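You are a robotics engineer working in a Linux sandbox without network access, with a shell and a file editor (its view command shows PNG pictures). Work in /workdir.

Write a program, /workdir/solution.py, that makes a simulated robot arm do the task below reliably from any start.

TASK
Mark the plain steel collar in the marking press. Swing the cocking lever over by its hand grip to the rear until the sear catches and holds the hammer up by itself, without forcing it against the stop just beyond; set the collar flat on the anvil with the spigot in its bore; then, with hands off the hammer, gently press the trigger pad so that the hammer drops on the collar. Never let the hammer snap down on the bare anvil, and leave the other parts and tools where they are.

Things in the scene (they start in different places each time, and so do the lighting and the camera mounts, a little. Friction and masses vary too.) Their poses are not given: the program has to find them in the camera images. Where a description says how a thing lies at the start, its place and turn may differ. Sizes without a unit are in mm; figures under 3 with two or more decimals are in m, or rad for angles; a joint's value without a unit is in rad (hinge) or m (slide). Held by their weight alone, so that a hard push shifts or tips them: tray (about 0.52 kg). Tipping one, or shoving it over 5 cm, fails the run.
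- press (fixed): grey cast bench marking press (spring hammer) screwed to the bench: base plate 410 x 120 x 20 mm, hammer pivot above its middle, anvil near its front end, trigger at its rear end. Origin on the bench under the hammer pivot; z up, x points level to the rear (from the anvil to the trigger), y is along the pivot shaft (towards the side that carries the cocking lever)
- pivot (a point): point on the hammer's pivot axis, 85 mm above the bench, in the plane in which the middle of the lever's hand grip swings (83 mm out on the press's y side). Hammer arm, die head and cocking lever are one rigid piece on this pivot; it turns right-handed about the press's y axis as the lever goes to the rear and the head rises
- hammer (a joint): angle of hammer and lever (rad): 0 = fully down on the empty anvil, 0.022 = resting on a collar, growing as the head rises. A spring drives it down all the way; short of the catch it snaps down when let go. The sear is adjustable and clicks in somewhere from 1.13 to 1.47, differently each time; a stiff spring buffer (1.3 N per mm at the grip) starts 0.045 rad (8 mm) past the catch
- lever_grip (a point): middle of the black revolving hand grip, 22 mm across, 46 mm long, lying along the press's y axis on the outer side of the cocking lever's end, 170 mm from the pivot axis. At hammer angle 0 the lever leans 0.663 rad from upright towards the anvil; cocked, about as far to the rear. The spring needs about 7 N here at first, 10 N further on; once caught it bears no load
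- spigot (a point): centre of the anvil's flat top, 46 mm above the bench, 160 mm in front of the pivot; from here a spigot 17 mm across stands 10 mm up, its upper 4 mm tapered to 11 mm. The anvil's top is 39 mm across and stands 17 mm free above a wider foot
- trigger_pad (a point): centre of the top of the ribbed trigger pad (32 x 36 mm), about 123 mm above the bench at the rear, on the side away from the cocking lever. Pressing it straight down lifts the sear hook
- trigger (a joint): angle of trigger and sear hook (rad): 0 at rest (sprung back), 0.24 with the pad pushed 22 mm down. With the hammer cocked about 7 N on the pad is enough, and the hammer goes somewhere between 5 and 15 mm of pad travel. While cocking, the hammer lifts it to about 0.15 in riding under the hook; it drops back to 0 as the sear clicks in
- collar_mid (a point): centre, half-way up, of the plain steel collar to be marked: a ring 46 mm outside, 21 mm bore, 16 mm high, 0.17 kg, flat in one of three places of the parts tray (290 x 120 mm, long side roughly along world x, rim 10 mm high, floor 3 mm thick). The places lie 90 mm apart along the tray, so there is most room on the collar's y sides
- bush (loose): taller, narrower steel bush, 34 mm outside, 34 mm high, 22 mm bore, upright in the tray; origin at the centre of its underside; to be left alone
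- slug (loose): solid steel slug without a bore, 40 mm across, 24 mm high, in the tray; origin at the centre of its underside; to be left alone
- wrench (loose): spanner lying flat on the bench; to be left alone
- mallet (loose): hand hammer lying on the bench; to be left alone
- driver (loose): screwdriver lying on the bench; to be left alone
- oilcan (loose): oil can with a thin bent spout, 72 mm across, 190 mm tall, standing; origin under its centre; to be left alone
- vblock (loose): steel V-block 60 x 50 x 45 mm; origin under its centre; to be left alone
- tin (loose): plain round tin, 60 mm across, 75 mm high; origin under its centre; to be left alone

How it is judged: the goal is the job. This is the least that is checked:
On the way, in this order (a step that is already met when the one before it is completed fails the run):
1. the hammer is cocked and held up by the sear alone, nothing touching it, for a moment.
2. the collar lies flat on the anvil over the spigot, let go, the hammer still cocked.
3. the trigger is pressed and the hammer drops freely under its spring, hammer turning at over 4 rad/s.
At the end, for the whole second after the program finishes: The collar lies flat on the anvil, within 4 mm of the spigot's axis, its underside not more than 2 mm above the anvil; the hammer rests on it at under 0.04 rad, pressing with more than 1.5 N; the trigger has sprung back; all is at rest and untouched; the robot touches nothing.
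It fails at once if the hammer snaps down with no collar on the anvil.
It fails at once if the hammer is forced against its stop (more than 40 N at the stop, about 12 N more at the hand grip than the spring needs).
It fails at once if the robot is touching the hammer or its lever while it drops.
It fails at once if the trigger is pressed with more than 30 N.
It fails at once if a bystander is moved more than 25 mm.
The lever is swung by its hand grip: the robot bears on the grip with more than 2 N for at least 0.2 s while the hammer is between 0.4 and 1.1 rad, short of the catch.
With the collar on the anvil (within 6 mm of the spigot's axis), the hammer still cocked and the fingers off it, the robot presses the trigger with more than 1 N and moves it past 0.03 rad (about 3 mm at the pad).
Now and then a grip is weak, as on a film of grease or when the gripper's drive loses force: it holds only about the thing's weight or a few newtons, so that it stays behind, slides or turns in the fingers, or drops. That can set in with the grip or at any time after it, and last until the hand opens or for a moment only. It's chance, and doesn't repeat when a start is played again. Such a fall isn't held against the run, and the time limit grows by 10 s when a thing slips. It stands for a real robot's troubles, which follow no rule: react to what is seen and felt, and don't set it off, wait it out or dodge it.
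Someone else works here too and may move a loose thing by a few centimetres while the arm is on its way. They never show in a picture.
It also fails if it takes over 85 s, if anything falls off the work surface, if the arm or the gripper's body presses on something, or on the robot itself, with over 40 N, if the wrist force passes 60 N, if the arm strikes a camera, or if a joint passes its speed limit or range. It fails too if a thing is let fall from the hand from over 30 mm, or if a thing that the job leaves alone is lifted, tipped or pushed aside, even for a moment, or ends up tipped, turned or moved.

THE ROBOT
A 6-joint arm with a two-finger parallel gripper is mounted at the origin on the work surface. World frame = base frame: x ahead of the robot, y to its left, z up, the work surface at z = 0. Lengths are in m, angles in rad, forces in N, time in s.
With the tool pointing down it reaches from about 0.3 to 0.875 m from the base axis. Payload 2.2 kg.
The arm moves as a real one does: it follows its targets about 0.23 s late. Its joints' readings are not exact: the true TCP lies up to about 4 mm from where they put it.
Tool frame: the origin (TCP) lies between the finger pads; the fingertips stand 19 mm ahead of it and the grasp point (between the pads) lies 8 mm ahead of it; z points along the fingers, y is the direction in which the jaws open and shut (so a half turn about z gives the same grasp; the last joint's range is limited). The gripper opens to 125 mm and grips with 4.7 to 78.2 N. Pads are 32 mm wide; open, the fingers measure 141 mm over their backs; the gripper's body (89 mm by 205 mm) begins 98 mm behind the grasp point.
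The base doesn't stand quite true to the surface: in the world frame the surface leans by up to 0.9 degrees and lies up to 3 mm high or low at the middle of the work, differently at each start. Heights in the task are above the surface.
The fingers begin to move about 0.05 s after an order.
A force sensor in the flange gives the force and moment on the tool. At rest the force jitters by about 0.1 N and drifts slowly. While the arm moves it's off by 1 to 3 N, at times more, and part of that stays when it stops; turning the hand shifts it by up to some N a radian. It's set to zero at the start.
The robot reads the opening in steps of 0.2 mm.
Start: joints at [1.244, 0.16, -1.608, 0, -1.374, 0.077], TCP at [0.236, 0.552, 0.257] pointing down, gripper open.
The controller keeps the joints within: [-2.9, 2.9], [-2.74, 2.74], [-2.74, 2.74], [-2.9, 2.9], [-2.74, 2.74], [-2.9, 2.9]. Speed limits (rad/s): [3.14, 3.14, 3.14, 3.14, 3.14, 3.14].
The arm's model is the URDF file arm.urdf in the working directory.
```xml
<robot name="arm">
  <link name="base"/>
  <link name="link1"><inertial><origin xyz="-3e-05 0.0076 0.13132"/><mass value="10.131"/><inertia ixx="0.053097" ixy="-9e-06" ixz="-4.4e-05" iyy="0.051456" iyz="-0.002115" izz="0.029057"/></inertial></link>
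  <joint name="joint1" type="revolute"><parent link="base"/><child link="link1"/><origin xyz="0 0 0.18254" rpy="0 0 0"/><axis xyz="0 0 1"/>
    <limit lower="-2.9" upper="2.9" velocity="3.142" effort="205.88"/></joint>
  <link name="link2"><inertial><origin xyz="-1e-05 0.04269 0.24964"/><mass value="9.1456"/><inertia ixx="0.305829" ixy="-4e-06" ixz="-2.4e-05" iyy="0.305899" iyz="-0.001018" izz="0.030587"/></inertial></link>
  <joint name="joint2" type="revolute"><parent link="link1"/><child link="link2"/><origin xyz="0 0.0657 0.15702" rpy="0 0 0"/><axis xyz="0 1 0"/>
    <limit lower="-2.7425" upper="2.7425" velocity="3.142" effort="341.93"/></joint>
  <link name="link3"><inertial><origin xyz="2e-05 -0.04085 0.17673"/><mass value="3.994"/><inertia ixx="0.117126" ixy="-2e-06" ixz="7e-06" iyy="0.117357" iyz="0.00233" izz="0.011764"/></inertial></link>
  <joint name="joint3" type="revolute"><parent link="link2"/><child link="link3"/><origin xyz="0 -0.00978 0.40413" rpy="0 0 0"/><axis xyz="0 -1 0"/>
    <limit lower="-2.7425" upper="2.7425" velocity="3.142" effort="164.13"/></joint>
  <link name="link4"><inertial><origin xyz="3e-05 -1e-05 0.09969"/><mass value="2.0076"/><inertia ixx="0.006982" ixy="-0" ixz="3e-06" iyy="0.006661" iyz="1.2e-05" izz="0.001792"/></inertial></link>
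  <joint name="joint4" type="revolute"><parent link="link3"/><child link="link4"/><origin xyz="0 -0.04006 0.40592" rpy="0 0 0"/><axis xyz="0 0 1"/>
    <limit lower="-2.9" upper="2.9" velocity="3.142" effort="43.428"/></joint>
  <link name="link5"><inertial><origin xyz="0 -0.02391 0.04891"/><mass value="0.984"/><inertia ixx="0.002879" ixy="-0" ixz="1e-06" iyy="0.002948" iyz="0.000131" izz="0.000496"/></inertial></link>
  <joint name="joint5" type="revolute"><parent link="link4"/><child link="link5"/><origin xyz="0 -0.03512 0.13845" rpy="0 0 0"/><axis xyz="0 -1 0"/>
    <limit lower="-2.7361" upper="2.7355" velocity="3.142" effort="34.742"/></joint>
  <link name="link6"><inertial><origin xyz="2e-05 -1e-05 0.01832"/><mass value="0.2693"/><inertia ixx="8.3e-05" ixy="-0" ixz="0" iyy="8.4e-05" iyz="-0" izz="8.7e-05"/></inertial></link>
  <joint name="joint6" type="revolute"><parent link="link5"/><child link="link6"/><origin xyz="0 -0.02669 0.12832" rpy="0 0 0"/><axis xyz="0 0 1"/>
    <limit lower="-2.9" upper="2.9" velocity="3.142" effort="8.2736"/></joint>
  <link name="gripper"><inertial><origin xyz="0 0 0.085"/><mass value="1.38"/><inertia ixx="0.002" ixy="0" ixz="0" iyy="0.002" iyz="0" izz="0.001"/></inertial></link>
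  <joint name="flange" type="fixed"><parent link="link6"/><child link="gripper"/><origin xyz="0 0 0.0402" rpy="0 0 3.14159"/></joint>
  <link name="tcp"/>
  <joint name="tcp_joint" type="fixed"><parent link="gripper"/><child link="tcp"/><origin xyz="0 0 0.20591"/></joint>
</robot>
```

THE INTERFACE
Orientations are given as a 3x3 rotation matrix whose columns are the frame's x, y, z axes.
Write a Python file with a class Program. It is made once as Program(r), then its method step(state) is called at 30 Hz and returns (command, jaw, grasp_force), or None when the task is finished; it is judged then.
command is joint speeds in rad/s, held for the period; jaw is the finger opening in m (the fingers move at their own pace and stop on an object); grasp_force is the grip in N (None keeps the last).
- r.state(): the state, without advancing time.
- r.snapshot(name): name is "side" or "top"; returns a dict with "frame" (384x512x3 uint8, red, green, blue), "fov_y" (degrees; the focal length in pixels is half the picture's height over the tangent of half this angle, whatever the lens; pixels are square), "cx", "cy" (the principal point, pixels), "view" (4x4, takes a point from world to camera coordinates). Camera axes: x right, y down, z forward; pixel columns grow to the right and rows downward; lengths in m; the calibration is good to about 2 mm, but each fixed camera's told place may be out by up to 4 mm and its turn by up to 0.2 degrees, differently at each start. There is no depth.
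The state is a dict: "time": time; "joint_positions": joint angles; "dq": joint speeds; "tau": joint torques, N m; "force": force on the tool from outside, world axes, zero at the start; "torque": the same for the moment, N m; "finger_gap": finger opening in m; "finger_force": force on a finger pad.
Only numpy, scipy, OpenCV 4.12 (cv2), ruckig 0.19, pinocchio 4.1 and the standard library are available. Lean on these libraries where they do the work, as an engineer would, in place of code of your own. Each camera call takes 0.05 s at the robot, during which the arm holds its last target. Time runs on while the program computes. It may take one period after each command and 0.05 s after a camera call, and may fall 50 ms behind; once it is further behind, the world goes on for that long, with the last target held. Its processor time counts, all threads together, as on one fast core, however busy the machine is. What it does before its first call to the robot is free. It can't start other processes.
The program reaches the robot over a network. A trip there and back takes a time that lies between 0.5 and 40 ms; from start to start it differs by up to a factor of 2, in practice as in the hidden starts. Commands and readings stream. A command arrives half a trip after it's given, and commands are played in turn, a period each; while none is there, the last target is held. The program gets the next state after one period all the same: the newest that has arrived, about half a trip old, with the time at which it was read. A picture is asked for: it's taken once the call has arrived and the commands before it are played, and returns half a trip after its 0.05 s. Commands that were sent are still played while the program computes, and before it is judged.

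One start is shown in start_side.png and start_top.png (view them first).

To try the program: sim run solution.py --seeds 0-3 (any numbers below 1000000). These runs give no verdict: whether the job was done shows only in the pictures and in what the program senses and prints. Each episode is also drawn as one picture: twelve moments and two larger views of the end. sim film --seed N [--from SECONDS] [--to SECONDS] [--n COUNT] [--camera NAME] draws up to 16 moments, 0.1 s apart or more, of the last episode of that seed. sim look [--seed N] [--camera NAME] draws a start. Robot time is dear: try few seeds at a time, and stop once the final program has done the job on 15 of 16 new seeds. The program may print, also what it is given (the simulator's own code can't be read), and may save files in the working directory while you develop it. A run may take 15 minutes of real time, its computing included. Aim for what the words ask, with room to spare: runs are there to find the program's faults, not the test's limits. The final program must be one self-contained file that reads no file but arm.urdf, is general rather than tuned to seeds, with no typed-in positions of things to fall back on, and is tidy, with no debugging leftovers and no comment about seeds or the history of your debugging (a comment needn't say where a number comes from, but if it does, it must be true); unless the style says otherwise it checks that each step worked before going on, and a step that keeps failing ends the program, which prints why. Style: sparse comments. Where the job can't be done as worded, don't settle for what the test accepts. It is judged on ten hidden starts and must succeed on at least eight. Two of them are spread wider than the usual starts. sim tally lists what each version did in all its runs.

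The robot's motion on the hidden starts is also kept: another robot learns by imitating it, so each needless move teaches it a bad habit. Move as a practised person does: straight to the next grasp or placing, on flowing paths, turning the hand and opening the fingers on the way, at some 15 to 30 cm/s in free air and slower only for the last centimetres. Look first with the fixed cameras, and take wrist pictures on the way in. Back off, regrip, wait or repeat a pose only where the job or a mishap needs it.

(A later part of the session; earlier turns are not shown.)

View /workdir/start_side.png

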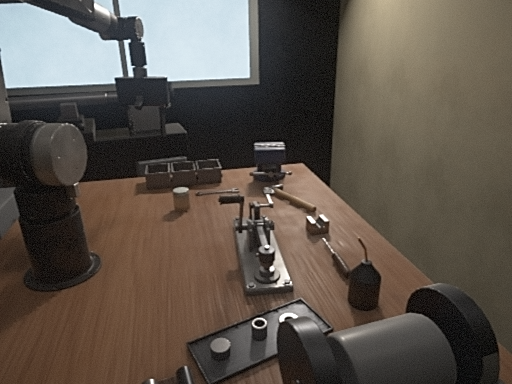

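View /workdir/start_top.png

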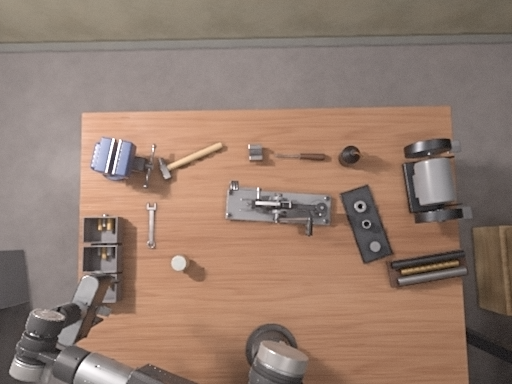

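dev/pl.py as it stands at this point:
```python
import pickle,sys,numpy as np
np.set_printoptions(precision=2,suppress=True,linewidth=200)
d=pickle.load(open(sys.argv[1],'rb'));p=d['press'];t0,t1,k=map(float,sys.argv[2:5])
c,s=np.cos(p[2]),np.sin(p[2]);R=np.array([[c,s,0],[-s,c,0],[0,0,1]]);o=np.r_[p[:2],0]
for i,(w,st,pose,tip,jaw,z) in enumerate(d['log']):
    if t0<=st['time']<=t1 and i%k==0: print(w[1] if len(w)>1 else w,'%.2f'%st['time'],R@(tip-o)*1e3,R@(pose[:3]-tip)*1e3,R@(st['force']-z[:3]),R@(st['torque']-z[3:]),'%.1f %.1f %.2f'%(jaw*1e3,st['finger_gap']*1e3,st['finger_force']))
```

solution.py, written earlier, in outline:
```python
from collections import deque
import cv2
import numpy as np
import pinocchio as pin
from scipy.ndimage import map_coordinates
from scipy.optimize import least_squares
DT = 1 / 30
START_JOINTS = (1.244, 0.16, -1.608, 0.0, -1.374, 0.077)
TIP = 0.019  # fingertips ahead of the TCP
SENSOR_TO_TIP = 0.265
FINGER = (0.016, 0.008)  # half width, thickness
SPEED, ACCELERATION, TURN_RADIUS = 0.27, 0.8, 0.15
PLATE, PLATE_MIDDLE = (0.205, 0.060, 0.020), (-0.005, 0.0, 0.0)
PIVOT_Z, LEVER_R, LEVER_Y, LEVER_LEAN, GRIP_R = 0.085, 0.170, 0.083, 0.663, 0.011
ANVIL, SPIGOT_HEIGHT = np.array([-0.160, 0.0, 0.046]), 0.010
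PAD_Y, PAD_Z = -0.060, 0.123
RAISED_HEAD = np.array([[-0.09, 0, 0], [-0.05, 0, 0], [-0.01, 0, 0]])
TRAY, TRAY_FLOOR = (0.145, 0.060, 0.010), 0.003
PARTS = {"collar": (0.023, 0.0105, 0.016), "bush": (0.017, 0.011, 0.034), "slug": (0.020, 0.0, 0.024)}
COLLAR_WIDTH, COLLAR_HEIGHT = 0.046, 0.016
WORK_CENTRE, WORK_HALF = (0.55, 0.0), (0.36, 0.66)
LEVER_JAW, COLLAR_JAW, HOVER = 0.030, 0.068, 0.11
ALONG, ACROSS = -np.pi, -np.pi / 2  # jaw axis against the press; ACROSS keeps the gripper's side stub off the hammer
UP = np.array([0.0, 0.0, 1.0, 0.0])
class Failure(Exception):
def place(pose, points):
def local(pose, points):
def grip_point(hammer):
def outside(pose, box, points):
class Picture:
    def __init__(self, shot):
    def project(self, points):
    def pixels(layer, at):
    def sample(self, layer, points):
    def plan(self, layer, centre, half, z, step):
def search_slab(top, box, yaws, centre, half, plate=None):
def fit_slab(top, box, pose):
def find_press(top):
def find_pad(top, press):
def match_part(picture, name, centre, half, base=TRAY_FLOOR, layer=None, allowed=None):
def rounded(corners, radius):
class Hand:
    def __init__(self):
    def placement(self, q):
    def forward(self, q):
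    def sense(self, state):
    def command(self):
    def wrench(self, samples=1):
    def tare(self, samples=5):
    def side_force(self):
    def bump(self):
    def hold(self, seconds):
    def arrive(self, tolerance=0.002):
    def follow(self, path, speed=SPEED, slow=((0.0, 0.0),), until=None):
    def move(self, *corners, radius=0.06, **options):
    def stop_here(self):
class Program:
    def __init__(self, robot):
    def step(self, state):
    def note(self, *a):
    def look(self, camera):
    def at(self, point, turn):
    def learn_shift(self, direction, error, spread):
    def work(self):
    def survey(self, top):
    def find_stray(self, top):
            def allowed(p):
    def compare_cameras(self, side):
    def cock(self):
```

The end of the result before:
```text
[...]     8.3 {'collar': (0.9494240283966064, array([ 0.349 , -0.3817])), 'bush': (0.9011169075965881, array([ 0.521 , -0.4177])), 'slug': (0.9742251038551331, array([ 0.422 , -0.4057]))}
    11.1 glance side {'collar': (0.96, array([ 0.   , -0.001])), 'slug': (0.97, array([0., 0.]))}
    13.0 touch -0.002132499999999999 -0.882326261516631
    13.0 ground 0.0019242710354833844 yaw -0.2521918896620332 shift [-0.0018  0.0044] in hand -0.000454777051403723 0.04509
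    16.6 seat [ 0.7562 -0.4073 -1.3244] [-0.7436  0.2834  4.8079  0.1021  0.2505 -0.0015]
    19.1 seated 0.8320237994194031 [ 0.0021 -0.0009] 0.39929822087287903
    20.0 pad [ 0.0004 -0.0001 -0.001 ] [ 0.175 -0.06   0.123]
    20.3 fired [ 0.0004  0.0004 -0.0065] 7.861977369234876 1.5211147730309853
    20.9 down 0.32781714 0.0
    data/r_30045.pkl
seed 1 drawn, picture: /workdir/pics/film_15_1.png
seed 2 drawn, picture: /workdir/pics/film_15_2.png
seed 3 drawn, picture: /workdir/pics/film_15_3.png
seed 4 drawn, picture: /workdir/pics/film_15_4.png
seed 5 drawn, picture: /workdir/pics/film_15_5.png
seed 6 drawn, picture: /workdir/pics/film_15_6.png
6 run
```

```bash
cd /workdir; python3 dev/pl.py data/r_30283.pkl 11.1 12.2 1; python3 dev/pl.py data/r_30283.pkl 13.8 17 2; python3 dev/pl.py data/r_72629.pkl 10.2 11.3 1
cat > dev/sh2.py <<'E'
import pickle,sys; sys.path.insert(0,'.')
from solution import *
rows=[]
for f in sys.argv[1:]:
    d=pickle.load(open(f,'rb'));p=d['press'];r=[]
    for n,s,st in d['shots'][1:]:
        P=Picture(s);c=P.project(place(p,[-.22,0,.06])); k=3
        im=cv2.getRectSubPix(s['frame'],(130,130),(float(round(c[0]))+.5,float(round(c[1]))+.5+(15 if n=='side' else 0)))
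        im=cv2.resize(im,None,fx=k,fy=k,interpolation=cv2.INTER_CUBIC); cv2.putText(im,'%s %.1f'%(n,st['time']),(5,20),0,.7,(255,255,0),2);r.append(im)
    r=r[:2]+r[2:][-3:]; r=r+[r[0]*0]*(5-len(r));rows.append(np.hstack(r))
cv2.imwrite('dev/t.png',np.vstack(rows)[...,::-1])
E
python3 dev/sh2.py data/r_30283.pkl data/r_52057.pkl data/r_35492.pkl data/r_30045.pkl
```

View /workdir/dev/t.png

```text
pick:528 11.12 [-301.03 -171.43    2.8 ] [ 0.69  0.36 -6.22] [ 1.34 -2.17  0.97] [ 0.01 -0.01  0.03] 68.0 68.0 0.00
pick:528 11.16 [-301.   -171.4     1.98] [ 0.66  0.33 -6.13] [ 1.59 -2.19  0.78] [ 0.01 -0.01  0.02] 68.0 68.0 0.00
pick:528 11.19 [-300.99 -171.37    1.18] [ 0.65  0.3  -6.06] [ 1.17 -2.26  0.99] [ 0.01 -0.02  0.02] 68.0 68.0 0.00
pick:528 11.22 [-301.   -171.34    0.39] [ 0.66  0.27 -6.  ] [ 1.11 -2.53  0.9 ] [ 0.01 -0.02  0.03] 68.0 68.0 0.00
pick:528 11.26 [-301.02 -171.31   -0.4 ] [ 0.68  0.24 -5.95] [ 1.34 -2.33  0.72] [ 0.01 -0.01  0.03] 68.0 68.0 0.00
pick:528 11.29 [-301.02 -171.29   -1.17] [ 0.68  0.22 -5.91] [ 1.48 -1.94  0.97] [ 0.02 -0.01  0.03] 68.0 68.0 0.00
pick:528 11.32 [-301.   -171.27   -1.94] [ 0.66  0.2  -5.87] [ 0.93 -1.85  0.63] [ 0.02 -0.02  0.02] 68.0 68.0 0.00
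pick:528 11.36 [-300.98 -171.25   -2.71] [ 0.64  0.19 -5.84] [ 0.7  -2.06  0.36] [ 0.01 -0.02  0.02] 68.0 68.0 0.00
pick:539 11.39 [-300.99 -171.22   -3.44] [0.64 0.16 7.  ] [ 0.99 -2.51  6.22] [ 0.07 -0.23  0.01] 68.0 68.0 3.87
pick:539 11.43 [-301.   -171.32   -3.36] [0.66 0.26 6.92] [ 2.13 -0.64  4.62] [ 0.56 -0.28  0.06] 68.0 68.0 1.31
pick:539 11.46 [-301.   -171.29   -3.53] [0.66 0.23 7.09] [ 2.04 -0.64 12.15] [ 0.71 -0.5   0.  ] 68.0 68.0 6.19
pick:541 11.49 [-300.99 -171.32   -3.53] [0.65 0.26 2.09] [ 2.07  0.02 11.86] [ 0.97 -0.51  0.02] 66.0 68.0 5.72
pick:541 11.53 [-301.   -171.32   -3.48] [0.66 0.25 2.04] [ 2.01 -0.46  8.82] [ 0.74 -0.42  0.02] 64.0 68.0 4.16
pick:541 11.56 [-300.97 -171.21   -3.38] [0.63 0.14 1.94] [ 1.57 -1.88  4.12] [ 0.47 -0.3   0.04] 62.0 67.6 1.75
pick:541 11.59 [-300.87 -170.8    -3.28] [ 0.53 -0.27  1.84] [ 1.7  -1.51  0.15] [ 0.15 -0.08  0.03] 60.0 66.5 0.16
pick:541 11.62 [-300.89 -170.93   -2.97] [ 0.55 -0.13  1.53] [ 1.7  -2.06 -0.27] [ 0.09 -0.04  0.03] 58.0 65.0 0.00
pick:541 11.66 [-301.03 -171.45   -2.47] [0.69 0.39 1.03] [ 1.23 -2.6   0.24] [ 0.07 -0.06  0.03] 56.0 63.1 0.47
pick:541 11.69 [-301.09 -171.62   -2.15] [0.75 0.56 0.71] [ 0.74 -2.6   0.7 ] [-0.03  0.    0.02] 54.0 61.3 0.00
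pick:541 11.72 [-301.01 -171.42   -2.15] [0.67 0.36 0.7 ] [ 1.29 -2.55  1.12] [ 0.08 -0.05  0.02] 52.0 59.3 0.24
pick:541 11.76 [-300.87 -171.03   -2.36] [ 0.52 -0.04  0.92] [ 1.57 -2.81  1.02] [ 0.12 -0.07  0.04] 50.0 57.3 0.42
pick:541 11.79 [-300.67 -170.66   -2.53] [ 0.33 -0.4   1.08] [ 1.49 -1.93  0.77] [ 0.14 -0.06  0.03] 48.0 55.3 0.18
pick:541 11.82 [-300.57 -170.64   -2.52] [ 0.23 -0.43  1.08] [ 1.24 -2.1   0.25] [ 0.09 -0.05  0.02] 46.0 53.3 0.11
pick:541 11.86 [-300.57 -170.82   -2.39] [ 0.23 -0.24  0.94] [ 1.2  -2.52  0.36] [ 0.05 -0.04  0.03] 44.0 51.3 0.09
pick:541 11.89 [-300.59 -170.99   -2.23] [ 0.25 -0.07  0.78] [ 0.99 -2.75  0.18] [ 0.05 -0.05  0.03] 42.0 49.3 0.26
pick:541 11.93 [-300.59 -171.02   -2.12] [ 0.25 -0.04  0.67] [ 0.92 -3.04  0.47] [ 0.1  -0.05  0.02] 40.0 47.3 0.51
pick:541 11.96 [-300.56 -170.99   -2.07] [ 0.22 -0.08  0.63] [ 1.12 -2.79  0.41] [ 0.14 -0.09  0.03] 0.0 45.3 0.64
pick:541 11.99 [-300.55 -171.07   -2.07] [0.21 0.01 0.62] [ 1.1  -2.61 -0.17] [-0.03 -0.01  0.03] 0.0 44.3 65.10
pick:541 12.03 [-300.54 -171.01   -2.07] [ 0.2  -0.05  0.63] [ 1.2  -2.57 -0.55] [ 0.01 -0.01  0.02] 0.0 44.3 64.99
pick:541 12.06 [-300.52 -170.95   -2.07] [ 0.18 -0.12  0.62] [ 1.09 -2.51 -1.1 ] [ 0.01 -0.02  0.03] 0.0 44.3 64.99
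set_down:577 12.09 [-300.5  -170.85   -2.06] [ 0.16 -0.22  1.51] [ 1.2  -2.54 -0.82] [ 0.02 -0.01  0.02] 0.0 44.3 64.99
set_down:577 12.12 [-300.48 -170.76   -2.05] [ 0.14 -0.31  3.28] [ 1.17 -2.58 -1.11] [ 0.02 -0.02  0.02] 0.0 44.3 64.99
set_down:577 12.16 [-300.47 -170.72   -2.03] [ 0.13 -0.34  5.92] [ 1.29 -2.39 -1.14] [ 0.02 -0.03  0.02] 0.0 44.3 64.99
set_down:577 12.19 [-300.48 -170.74   -1.99] [ 0.14 -0.33  9.44] [ 1.36 -2.45 -1.06] [ 0.01 -0.02  0.03] 0.0 44.3 64.99
set_down:577 13.86 [-167.77  -13.52   70.28] [  1.91   4.66 -14.58] [ 1.45 -2.66 -1.95] [ 0.04 -0.05  0.04] 0.0 44.3 64.99
set_down:577 13.93 [-167.22  -12.11   65.48] [  1.37   3.26 -10.54] [ 2.43 -2.56 -0.8 ] [ 0.04 -0.02  0.03] 0.0 44.3 64.99
set_down:580 13.99 [-166.91  -10.87   61.65] [ 1.06  2.01 -6.71] [ 1.78 -1.94 -1.33] [ 0.06 -0.02  0.03] 0.0 44.3 64.99
set_down:580 14.06 [-166.72  -10.23   58.96] [ 0.87  1.37 -4.03] [ 1.63 -2.51 -1.05] [ 0.03 -0.02  0.03] 0.0 44.3 64.99
set_down:582 14.12 [-166.57   -9.86   57.3 ] [ 0.72  1.01 -3.56] [ 0.19 -0.12 -0.13] [-0. -0.  0.] 0.0 44.3 64.99
set_down:582 14.19 [-166.44   -9.73   56.41] [ 0.58  0.87 -3.75] [0.29 0.06 0.54] [0. 0. 0.] 0.0 44.3 64.99
set_down:582 14.26 [-166.32   -9.83   55.81] [ 0.46  0.98 -4.25] [ 0.36 -0.13  0.57] [-0.01  0.    0.  ] 0.0 44.3 64.99
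set_down:582 14.32 [-166.22   -9.83   54.98] [ 0.37  0.98 -4.58] [ 0.73 -0.25  0.2 ] [-0.01  0.01  0.  ] 0.0 44.3 64.99
set_down:582 14.39 [-166.16   -9.59   53.88] [ 0.3   0.74 -4.59] [-0.06 -0.21  0.36] [-0.01  0.01  0.01] 0.0 44.3 64.99
set_down:582 14.46 [-166.12   -9.38   52.69] [ 0.26  0.52 -4.47] [0.61 0.19 0.77] [-0.01  0.    0.  ] 0.0 44.3 64.99
set_down:582 14.53 [-166.2    -9.9    52.62] [ 0.35  1.21 -4.39] [0.36 1.39 8.16] [ 0.43 -0.01  0.01] 0.0 44.3 65.02
set_down:582 14.59 [-166.27  -10.25   52.55] [ 0.52  2.13 -3.02] [ 0.92  2.48 15.01] [ 0.81 -0.13  0.01] 0.0 44.3 65.05
set_down:582 14.66 [-166.37  -10.71   52.51] [ 0.78  3.37 -1.65] [ 1.36  2.43 18.62] [ 0.98 -0.2   0.01] 0.0 44.3 65.07
set_down:585 14.72 [-166.39  -10.79   52.51] [ 0.74  4.32 -0.32] [ 0.63  2.61 18.6 ] [ 0.99 -0.17  0.01] 0.0 44.3 65.07
set_down:585 14.79 [-166.38  -10.79   52.53] [0.48 5.21 1.  ] [ 0.26  2.13 17.69] [ 0.8  -0.13  0.  ] 0.0 44.3 65.07
set_down:585 14.86 [-166.35  -10.76   52.62] [0.19 6.08 2.14] [ 0.08  0.09 11.65] [0.14 0.07 0.01] 0.0 44.3 65.04
set_down:585 14.93 [-166.24  -10.15   52.7 ] [-0.18  6.36  2.25] [ 0.21 -0.47  5.99] [-0.19  0.02  0.  ] 0.0 44.3 65.01
set_down:585 14.99 [-166.12   -8.66   52.73] [-0.56  5.77  1.68] [ 0.1  -0.42  2.07] [-0.12 -0.01  0.  ] 0.0 44.3 65.00
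set_down:585 15.06 [-166.16   -6.16   52.73] [-0.79  4.17  0.59] [-0.02  0.51  0.37] [0.03 0.01 0.01] 0.0 44.3 64.99
set_down:585 15.12 [-166.17   -4.4    52.97] [-1.31  3.1  -0.81] [0.51 0.57 0.26] [ 0.04 -0.   -0.  ] 0.0 44.3 64.99
set_down:585 15.19 [-166.22   -3.87   53.37] [-2.05  2.35 -2.36] [0.43 0.04 0.14] [-0.04  0.    0.  ] 0.0 44.3 64.99
set_down:585 15.26 [-166.23   -2.86   53.23] [-2.72  0.98 -3.36] [0.66 0.54 0.17] [-0.01 -0.02 -0.  ] 0.0 44.3 64.99
set_down:585 15.32 [-166.64   -1.68   52.61] [-2.94 -0.64 -3.24] [1.23 0.8  6.44] [ 0.07 -0.23 -0.01] 0.0 44.3 65.01
set_down:585 15.39 [-167.28   -2.23   52.64] [-2.88 -0.61 -3.52] [1.2  1.01 5.53] [ 0.22 -0.21  0.  ] 0.0 44.3 65.01
set_down:585 15.46 [-168.09   -2.99   52.61] [-2.58 -0.45 -3.1 ] [1.44 1.29 9.15] [ 0.33 -0.28  0.  ] 0.0 44.3 65.02
set_down:585 15.53 [-168.84   -3.62   52.53] [-2.26 -0.48 -1.71] [ 1.73  1.53 14.88] [ 0.47 -0.49  0.  ] 0.0 44.3 65.04
set_down:585 15.59 [-169.35   -3.9    52.47] [-2.1  -0.91 -0.31] [ 2.73  1.91 18.48] [ 0.57 -0.68  0.  ] 0.0 44.3 65.05
set_down:585 15.66 [-169.97   -4.29   52.48] [-1.74 -1.28  1.02] [ 2.38  1.83 16.59] [ 0.58 -0.56  0.  ] 0.0 44.3 65.05
set_down:585 15.72 [-170.52   -4.76   52.51] [-1.35 -1.59  2.32] [ 1.67  1.63 13.24] [ 0.51 -0.42  0.01] 0.0 44.3 65.04
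set_down:585 15.79 [-170.97   -5.2    52.57] [-0.97 -1.96  3.02] [1.35 1.07 8.42] [ 0.25 -0.29  0.  ] 0.0 44.3 65.02
set_down:585 15.86 [-171.31   -5.27   52.63] [-0.57 -2.71  2.62] [1.06 0.34 3.  ] [-0.01 -0.12  0.01] 0.0 44.3 65.00
set_down:585 15.93 [-171.67   -4.82   52.71] [-0.07 -3.96  1.46] [0.64 0.38 0.41] [0.02 0.03 0.  ] 0.0 44.3 64.99
set_down:585 15.99 [-171.76   -5.18   53.23] [ 0.27 -4.38 -0.2 ] [0.13 0.86 0.25] [0.03 0.   0.  ] 0.0 44.3 64.99
set_down:585 16.06 [-171.87   -6.84   53.88] [ 0.72 -3.48 -1.91] [0.6  0.26 0.74] [-0.04  0.    0.  ] 0.0 44.3 64.99
set_down:585 16.12 [-171.84   -8.01   53.86] [ 1.13 -3.01 -2.99] [0.44 0.28 0.35] [-0.04  0.01  0.01] 0.0 44.3 64.99
set_down:585 16.19 [-171.84   -8.44   53.18] [ 1.66 -3.24 -3.46] [0.45 0.11 0.33] [-0.02  0.   -0.  ] 0.0 44.3 64.99
set_down:585 16.26 [-171.88   -8.57   52.51] [ 2.31 -3.69 -3.48] [0.39 1.24 4.47] [ 0.31 -0.08  0.01] 0.0 44.3 65.01
set_down:585 16.32 [-171.94  -10.01   52.46] [ 3.05 -2.75 -3.1 ] [0.64 1.27 9.24] [ 0.48 -0.09  0.01] 0.0 44.3 65.02
set_down:585 16.39 [-171.96  -11.51   52.38] [ 3.83 -1.67 -1.85] [-0.48  1.82 12.86] [ 0.67 -0.03  0.02] 0.0 44.3 65.04
set_down:585 16.46 [-171.7   -12.4    52.33] [ 4.37 -1.09 -0.47] [-0.58  2.65 14.46] [0.81 0.09 0.03] 0.0 44.3 65.05
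set_down:585 16.52 [-171.26  -13.18   52.35] [ 4.76 -0.54  0.85] [-1.35  1.85 13.69] [0.72 0.22 0.04] 0.0 44.3 65.05
set_down:585 16.59 [-170.59  -13.86   52.42] [4.95 0.04 1.88] [-1.24  1.14 10.61] [0.47 0.27 0.03] 0.0 44.3 65.03
set_down:585 16.66 [-169.74  -14.4    52.52] [4.98 0.58 2.06] [-0.72  0.49  6.63] [0.23 0.23 0.02] 0.0 44.3 65.02
set_down:585 16.73 [-168.82  -14.73   52.59] [4.93 1.01 1.7 ] [-1.13  0.37  3.78] [0.04 0.16 0.01] 0.0 44.3 65.01
set_down:585 16.79 [-167.76  -14.36   52.63] [4.73 0.87 0.96] [-0.8  -0.15  1.89] [-0.04  0.07 -0.01] 0.0 44.3 65.00
set_down:585 16.86 [-166.52  -13.51   52.64] [ 4.32  0.35 -0.07] [-0.52  0.46  0.45] [ 0.02  0.01 -0.01] 0.0 44.3 64.99
set_down:585 16.93 [-165.27  -13.37   52.8 ] [ 3.85  0.64 -1.34] [-0.3   0.64  0.42] [ 0.02 -0.01 -0.01] 0.0 44.3 64.99
set_down:585 16.99 [-164.19  -13.81   53.15] [ 3.5   1.62 -2.89] [-0.25 -0.38 -0.05] [-0.03 -0.01 -0.  ] 0.0 44.3 64.99
pick:528 10.22 [-423.5   50.7    3.1] [ 0.89  0.15 -6.24] [1.59 0.01 1.  ] [-0.   -0.03  0.  ] 68.0 68.0 0.00
pick:528 10.25 [-423.38   50.68    2.28] [ 0.78  0.17 -6.16] [ 1.4  -0.04  0.79] [-0.   -0.03  0.01] 68.0 68.0 0.00
pick:528 10.28 [-423.29   50.68    1.47] [ 0.69  0.18 -6.08] [1.05 0.07 1.28] [-0.   -0.02  0.01] 68.0 68.0 0.00
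pick:528 10.32 [-423.23   50.68    0.68] [ 0.62  0.18 -6.02] [1.16 0.29 0.93] [-0.   -0.03  0.01] 68.0 68.0 0.00
pick:528 10.35 [-423.16   50.68   -0.11] [ 0.56  0.18 -5.97] [1.62 0.37 0.83] [-0.   -0.03  0.01] 68.0 68.0 0.00
pick:528 10.38 [-423.1    50.68   -0.89] [ 0.49  0.18 -5.92] [2.03 0.31 0.89] [-0.01 -0.03  0.01] 68.0 68.0 0.00
pick:528 10.42 [-423.05   50.67   -1.66] [ 0.44  0.19 -5.89] [1.5  0.67 0.51] [ 0.01 -0.03  0.01] 68.0 68.0 0.00
pick:528 10.45 [-423.01   50.67   -2.43] [ 0.4   0.18 -5.85] [1.78 0.62 0.75] [ 0.01 -0.03  0.  ] 68.0 68.0 0.00
pick:528 10.48 [-422.98   50.67   -3.18] [ 0.38  0.18 -5.83] [1.78 0.76 0.76] [-0.   -0.03  0.  ] 68.0 68.0 0.00
pick:539 10.52 [-422.98   50.67   -3.91] [0.38 0.18 7.  ] [3.04 1.18 9.5 ] [-0.21 -0.13  0.01] 68.0 68.0 5.48
pick:539 10.55 [-423.04   50.57   -3.79] [0.44 0.29 6.88] [3.28 2.41 5.53] [ 0.47 -0.31  0.02] 68.0 68.0 1.35
pick:539 10.58 [-423.07   50.54   -3.94] [0.47 0.32 7.03] [ 4.66  3.35 15.48] [ 0.46 -0.51 -0.  ] 68.0 68.0 7.47
pick:541 10.62 [-423.08   50.53   -3.95] [0.47 0.32 2.04] [ 4.89  4.53 17.72] [ 0.55 -0.61  0.  ] 66.0 68.0 8.74
pick:541 10.65 [-423.07   50.54   -3.91] [0.47 0.32 2.  ] [ 4.06  3.38 11.54] [ 0.44 -0.39  0.01] 64.0 68.0 5.49
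pick:541 10.68 [-423.11   50.47   -3.81] [0.51 0.38 1.9 ] [2.03 1.43 3.33] [-0.01  0.13 -0.03] 62.0 67.6 1.44
pick:541 10.72 [-423.06   50.46   -3.53] [0.45 0.4  1.62] [ 1.78 -0.47 -0.03] [-0.02 -0.05 -0.  ] 60.0 66.5 0.00
pick:541 10.75 [-422.91   50.67   -3.04] [0.31 0.19 1.13] [1.89 0.35 0.37] [ 0.06 -0.02  0.  ] 58.0 65.0 0.00
pick:541 10.78 [-422.91   50.43   -2.58] [0.3  0.42 0.67] [2.36 0.46 0.97] [ 0.03 -0.08  0.01] 56.0 63.1 0.00
pick:541 10.82 [-423.08   50.16   -2.4 ] [0.47 0.69 0.49] [ 1.65 -0.92  1.31] [-0.09  0.    0.01] 54.0 61.3 0.00
pick:541 10.85 [-423.01   50.48   -2.48] [0.41 0.37 0.57] [ 1.82 -0.46  0.8 ] [-0.01 -0.01  0.01] 52.0 59.3 0.00
pick:541 10.88 [-422.79   50.95   -2.71] [ 0.19 -0.1   0.8 ] [1.77 0.23 0.4 ] [ 0.03 -0.03  0.  ] 50.0 57.3 0.00
pick:541 10.92 [-422.59   51.2    -2.85] [-0.01 -0.34  0.94] [1.67 0.4  0.51] [ 0.02 -0.05  0.  ] 48.0 55.3 0.00
pick:541 10.95 [-422.56   51.16   -2.76] [-0.04 -0.31  0.85] [2.28 0.25 0.46] [ 0.02 -0.05  0.01] 46.0 53.3 0.00
pick:541 10.98 [-422.71   50.94   -2.56] [ 0.11 -0.08  0.65] [ 1.71 -0.25  0.93] [-0.01 -0.03  0.01] 44.0 51.3 0.00
pick:541 11.02 [-422.84   50.79   -2.43] [0.24 0.06 0.52] [ 1.58 -0.4   1.02] [-0.03 -0.01  0.01] 42.0 49.3 0.00
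pick:541 11.05 [-422.78   50.91   -2.43] [ 0.18 -0.05  0.52] [ 1.83 -0.05  1.07] [ 0.   -0.02  0.01] 40.0 47.3 0.01
pick:541 11.08 [-422.57   51.21   -2.5 ] [-0.04 -0.36  0.59] [2.77 0.82 0.78] [-0.01 -0.03  0.01] 0.0 45.4 1.07
pick:541 11.12 [-422.58   51.12   -2.48] [-0.03 -0.26  0.57] [ 2.   -0.47 -0.74] [-0.01 -0.05  0.01] 0.0 44.4 65.09
pick:541 11.15 [-422.59   51.1    -2.48] [-0.01 -0.24  0.57] [ 1.58 -0.4  -0.06] [-0.01 -0.02  0.01] 0.0 44.3 65.00
pick:541 11.18 [-422.57   51.12   -2.48] [-0.03 -0.27  0.57] [ 2.13 -0.45 -0.59] [-0.02 -0.02  0.  ] 0.0 44.3 65.00
set_down:577 11.22 [-422.55   51.17   -2.48] [-0.05 -0.31  1.46] [ 1.77 -0.01 -0.84] [ 0.01 -0.03  0.01] 0.0 44.3 65.00
set_down:577 11.25 [-422.53   51.15   -2.48] [-0.07 -0.29  3.23] [ 1.98  0.03 -0.84] [-0.01 -0.04  0.  ] 0.0 44.3 65.00
set_down:577 11.28 [-422.52   51.15   -2.46] [-0.08 -0.3   5.89] [ 1.83 -0.17 -1.08] [-0.   -0.04  0.01] 0.0 44.3 65.00
```

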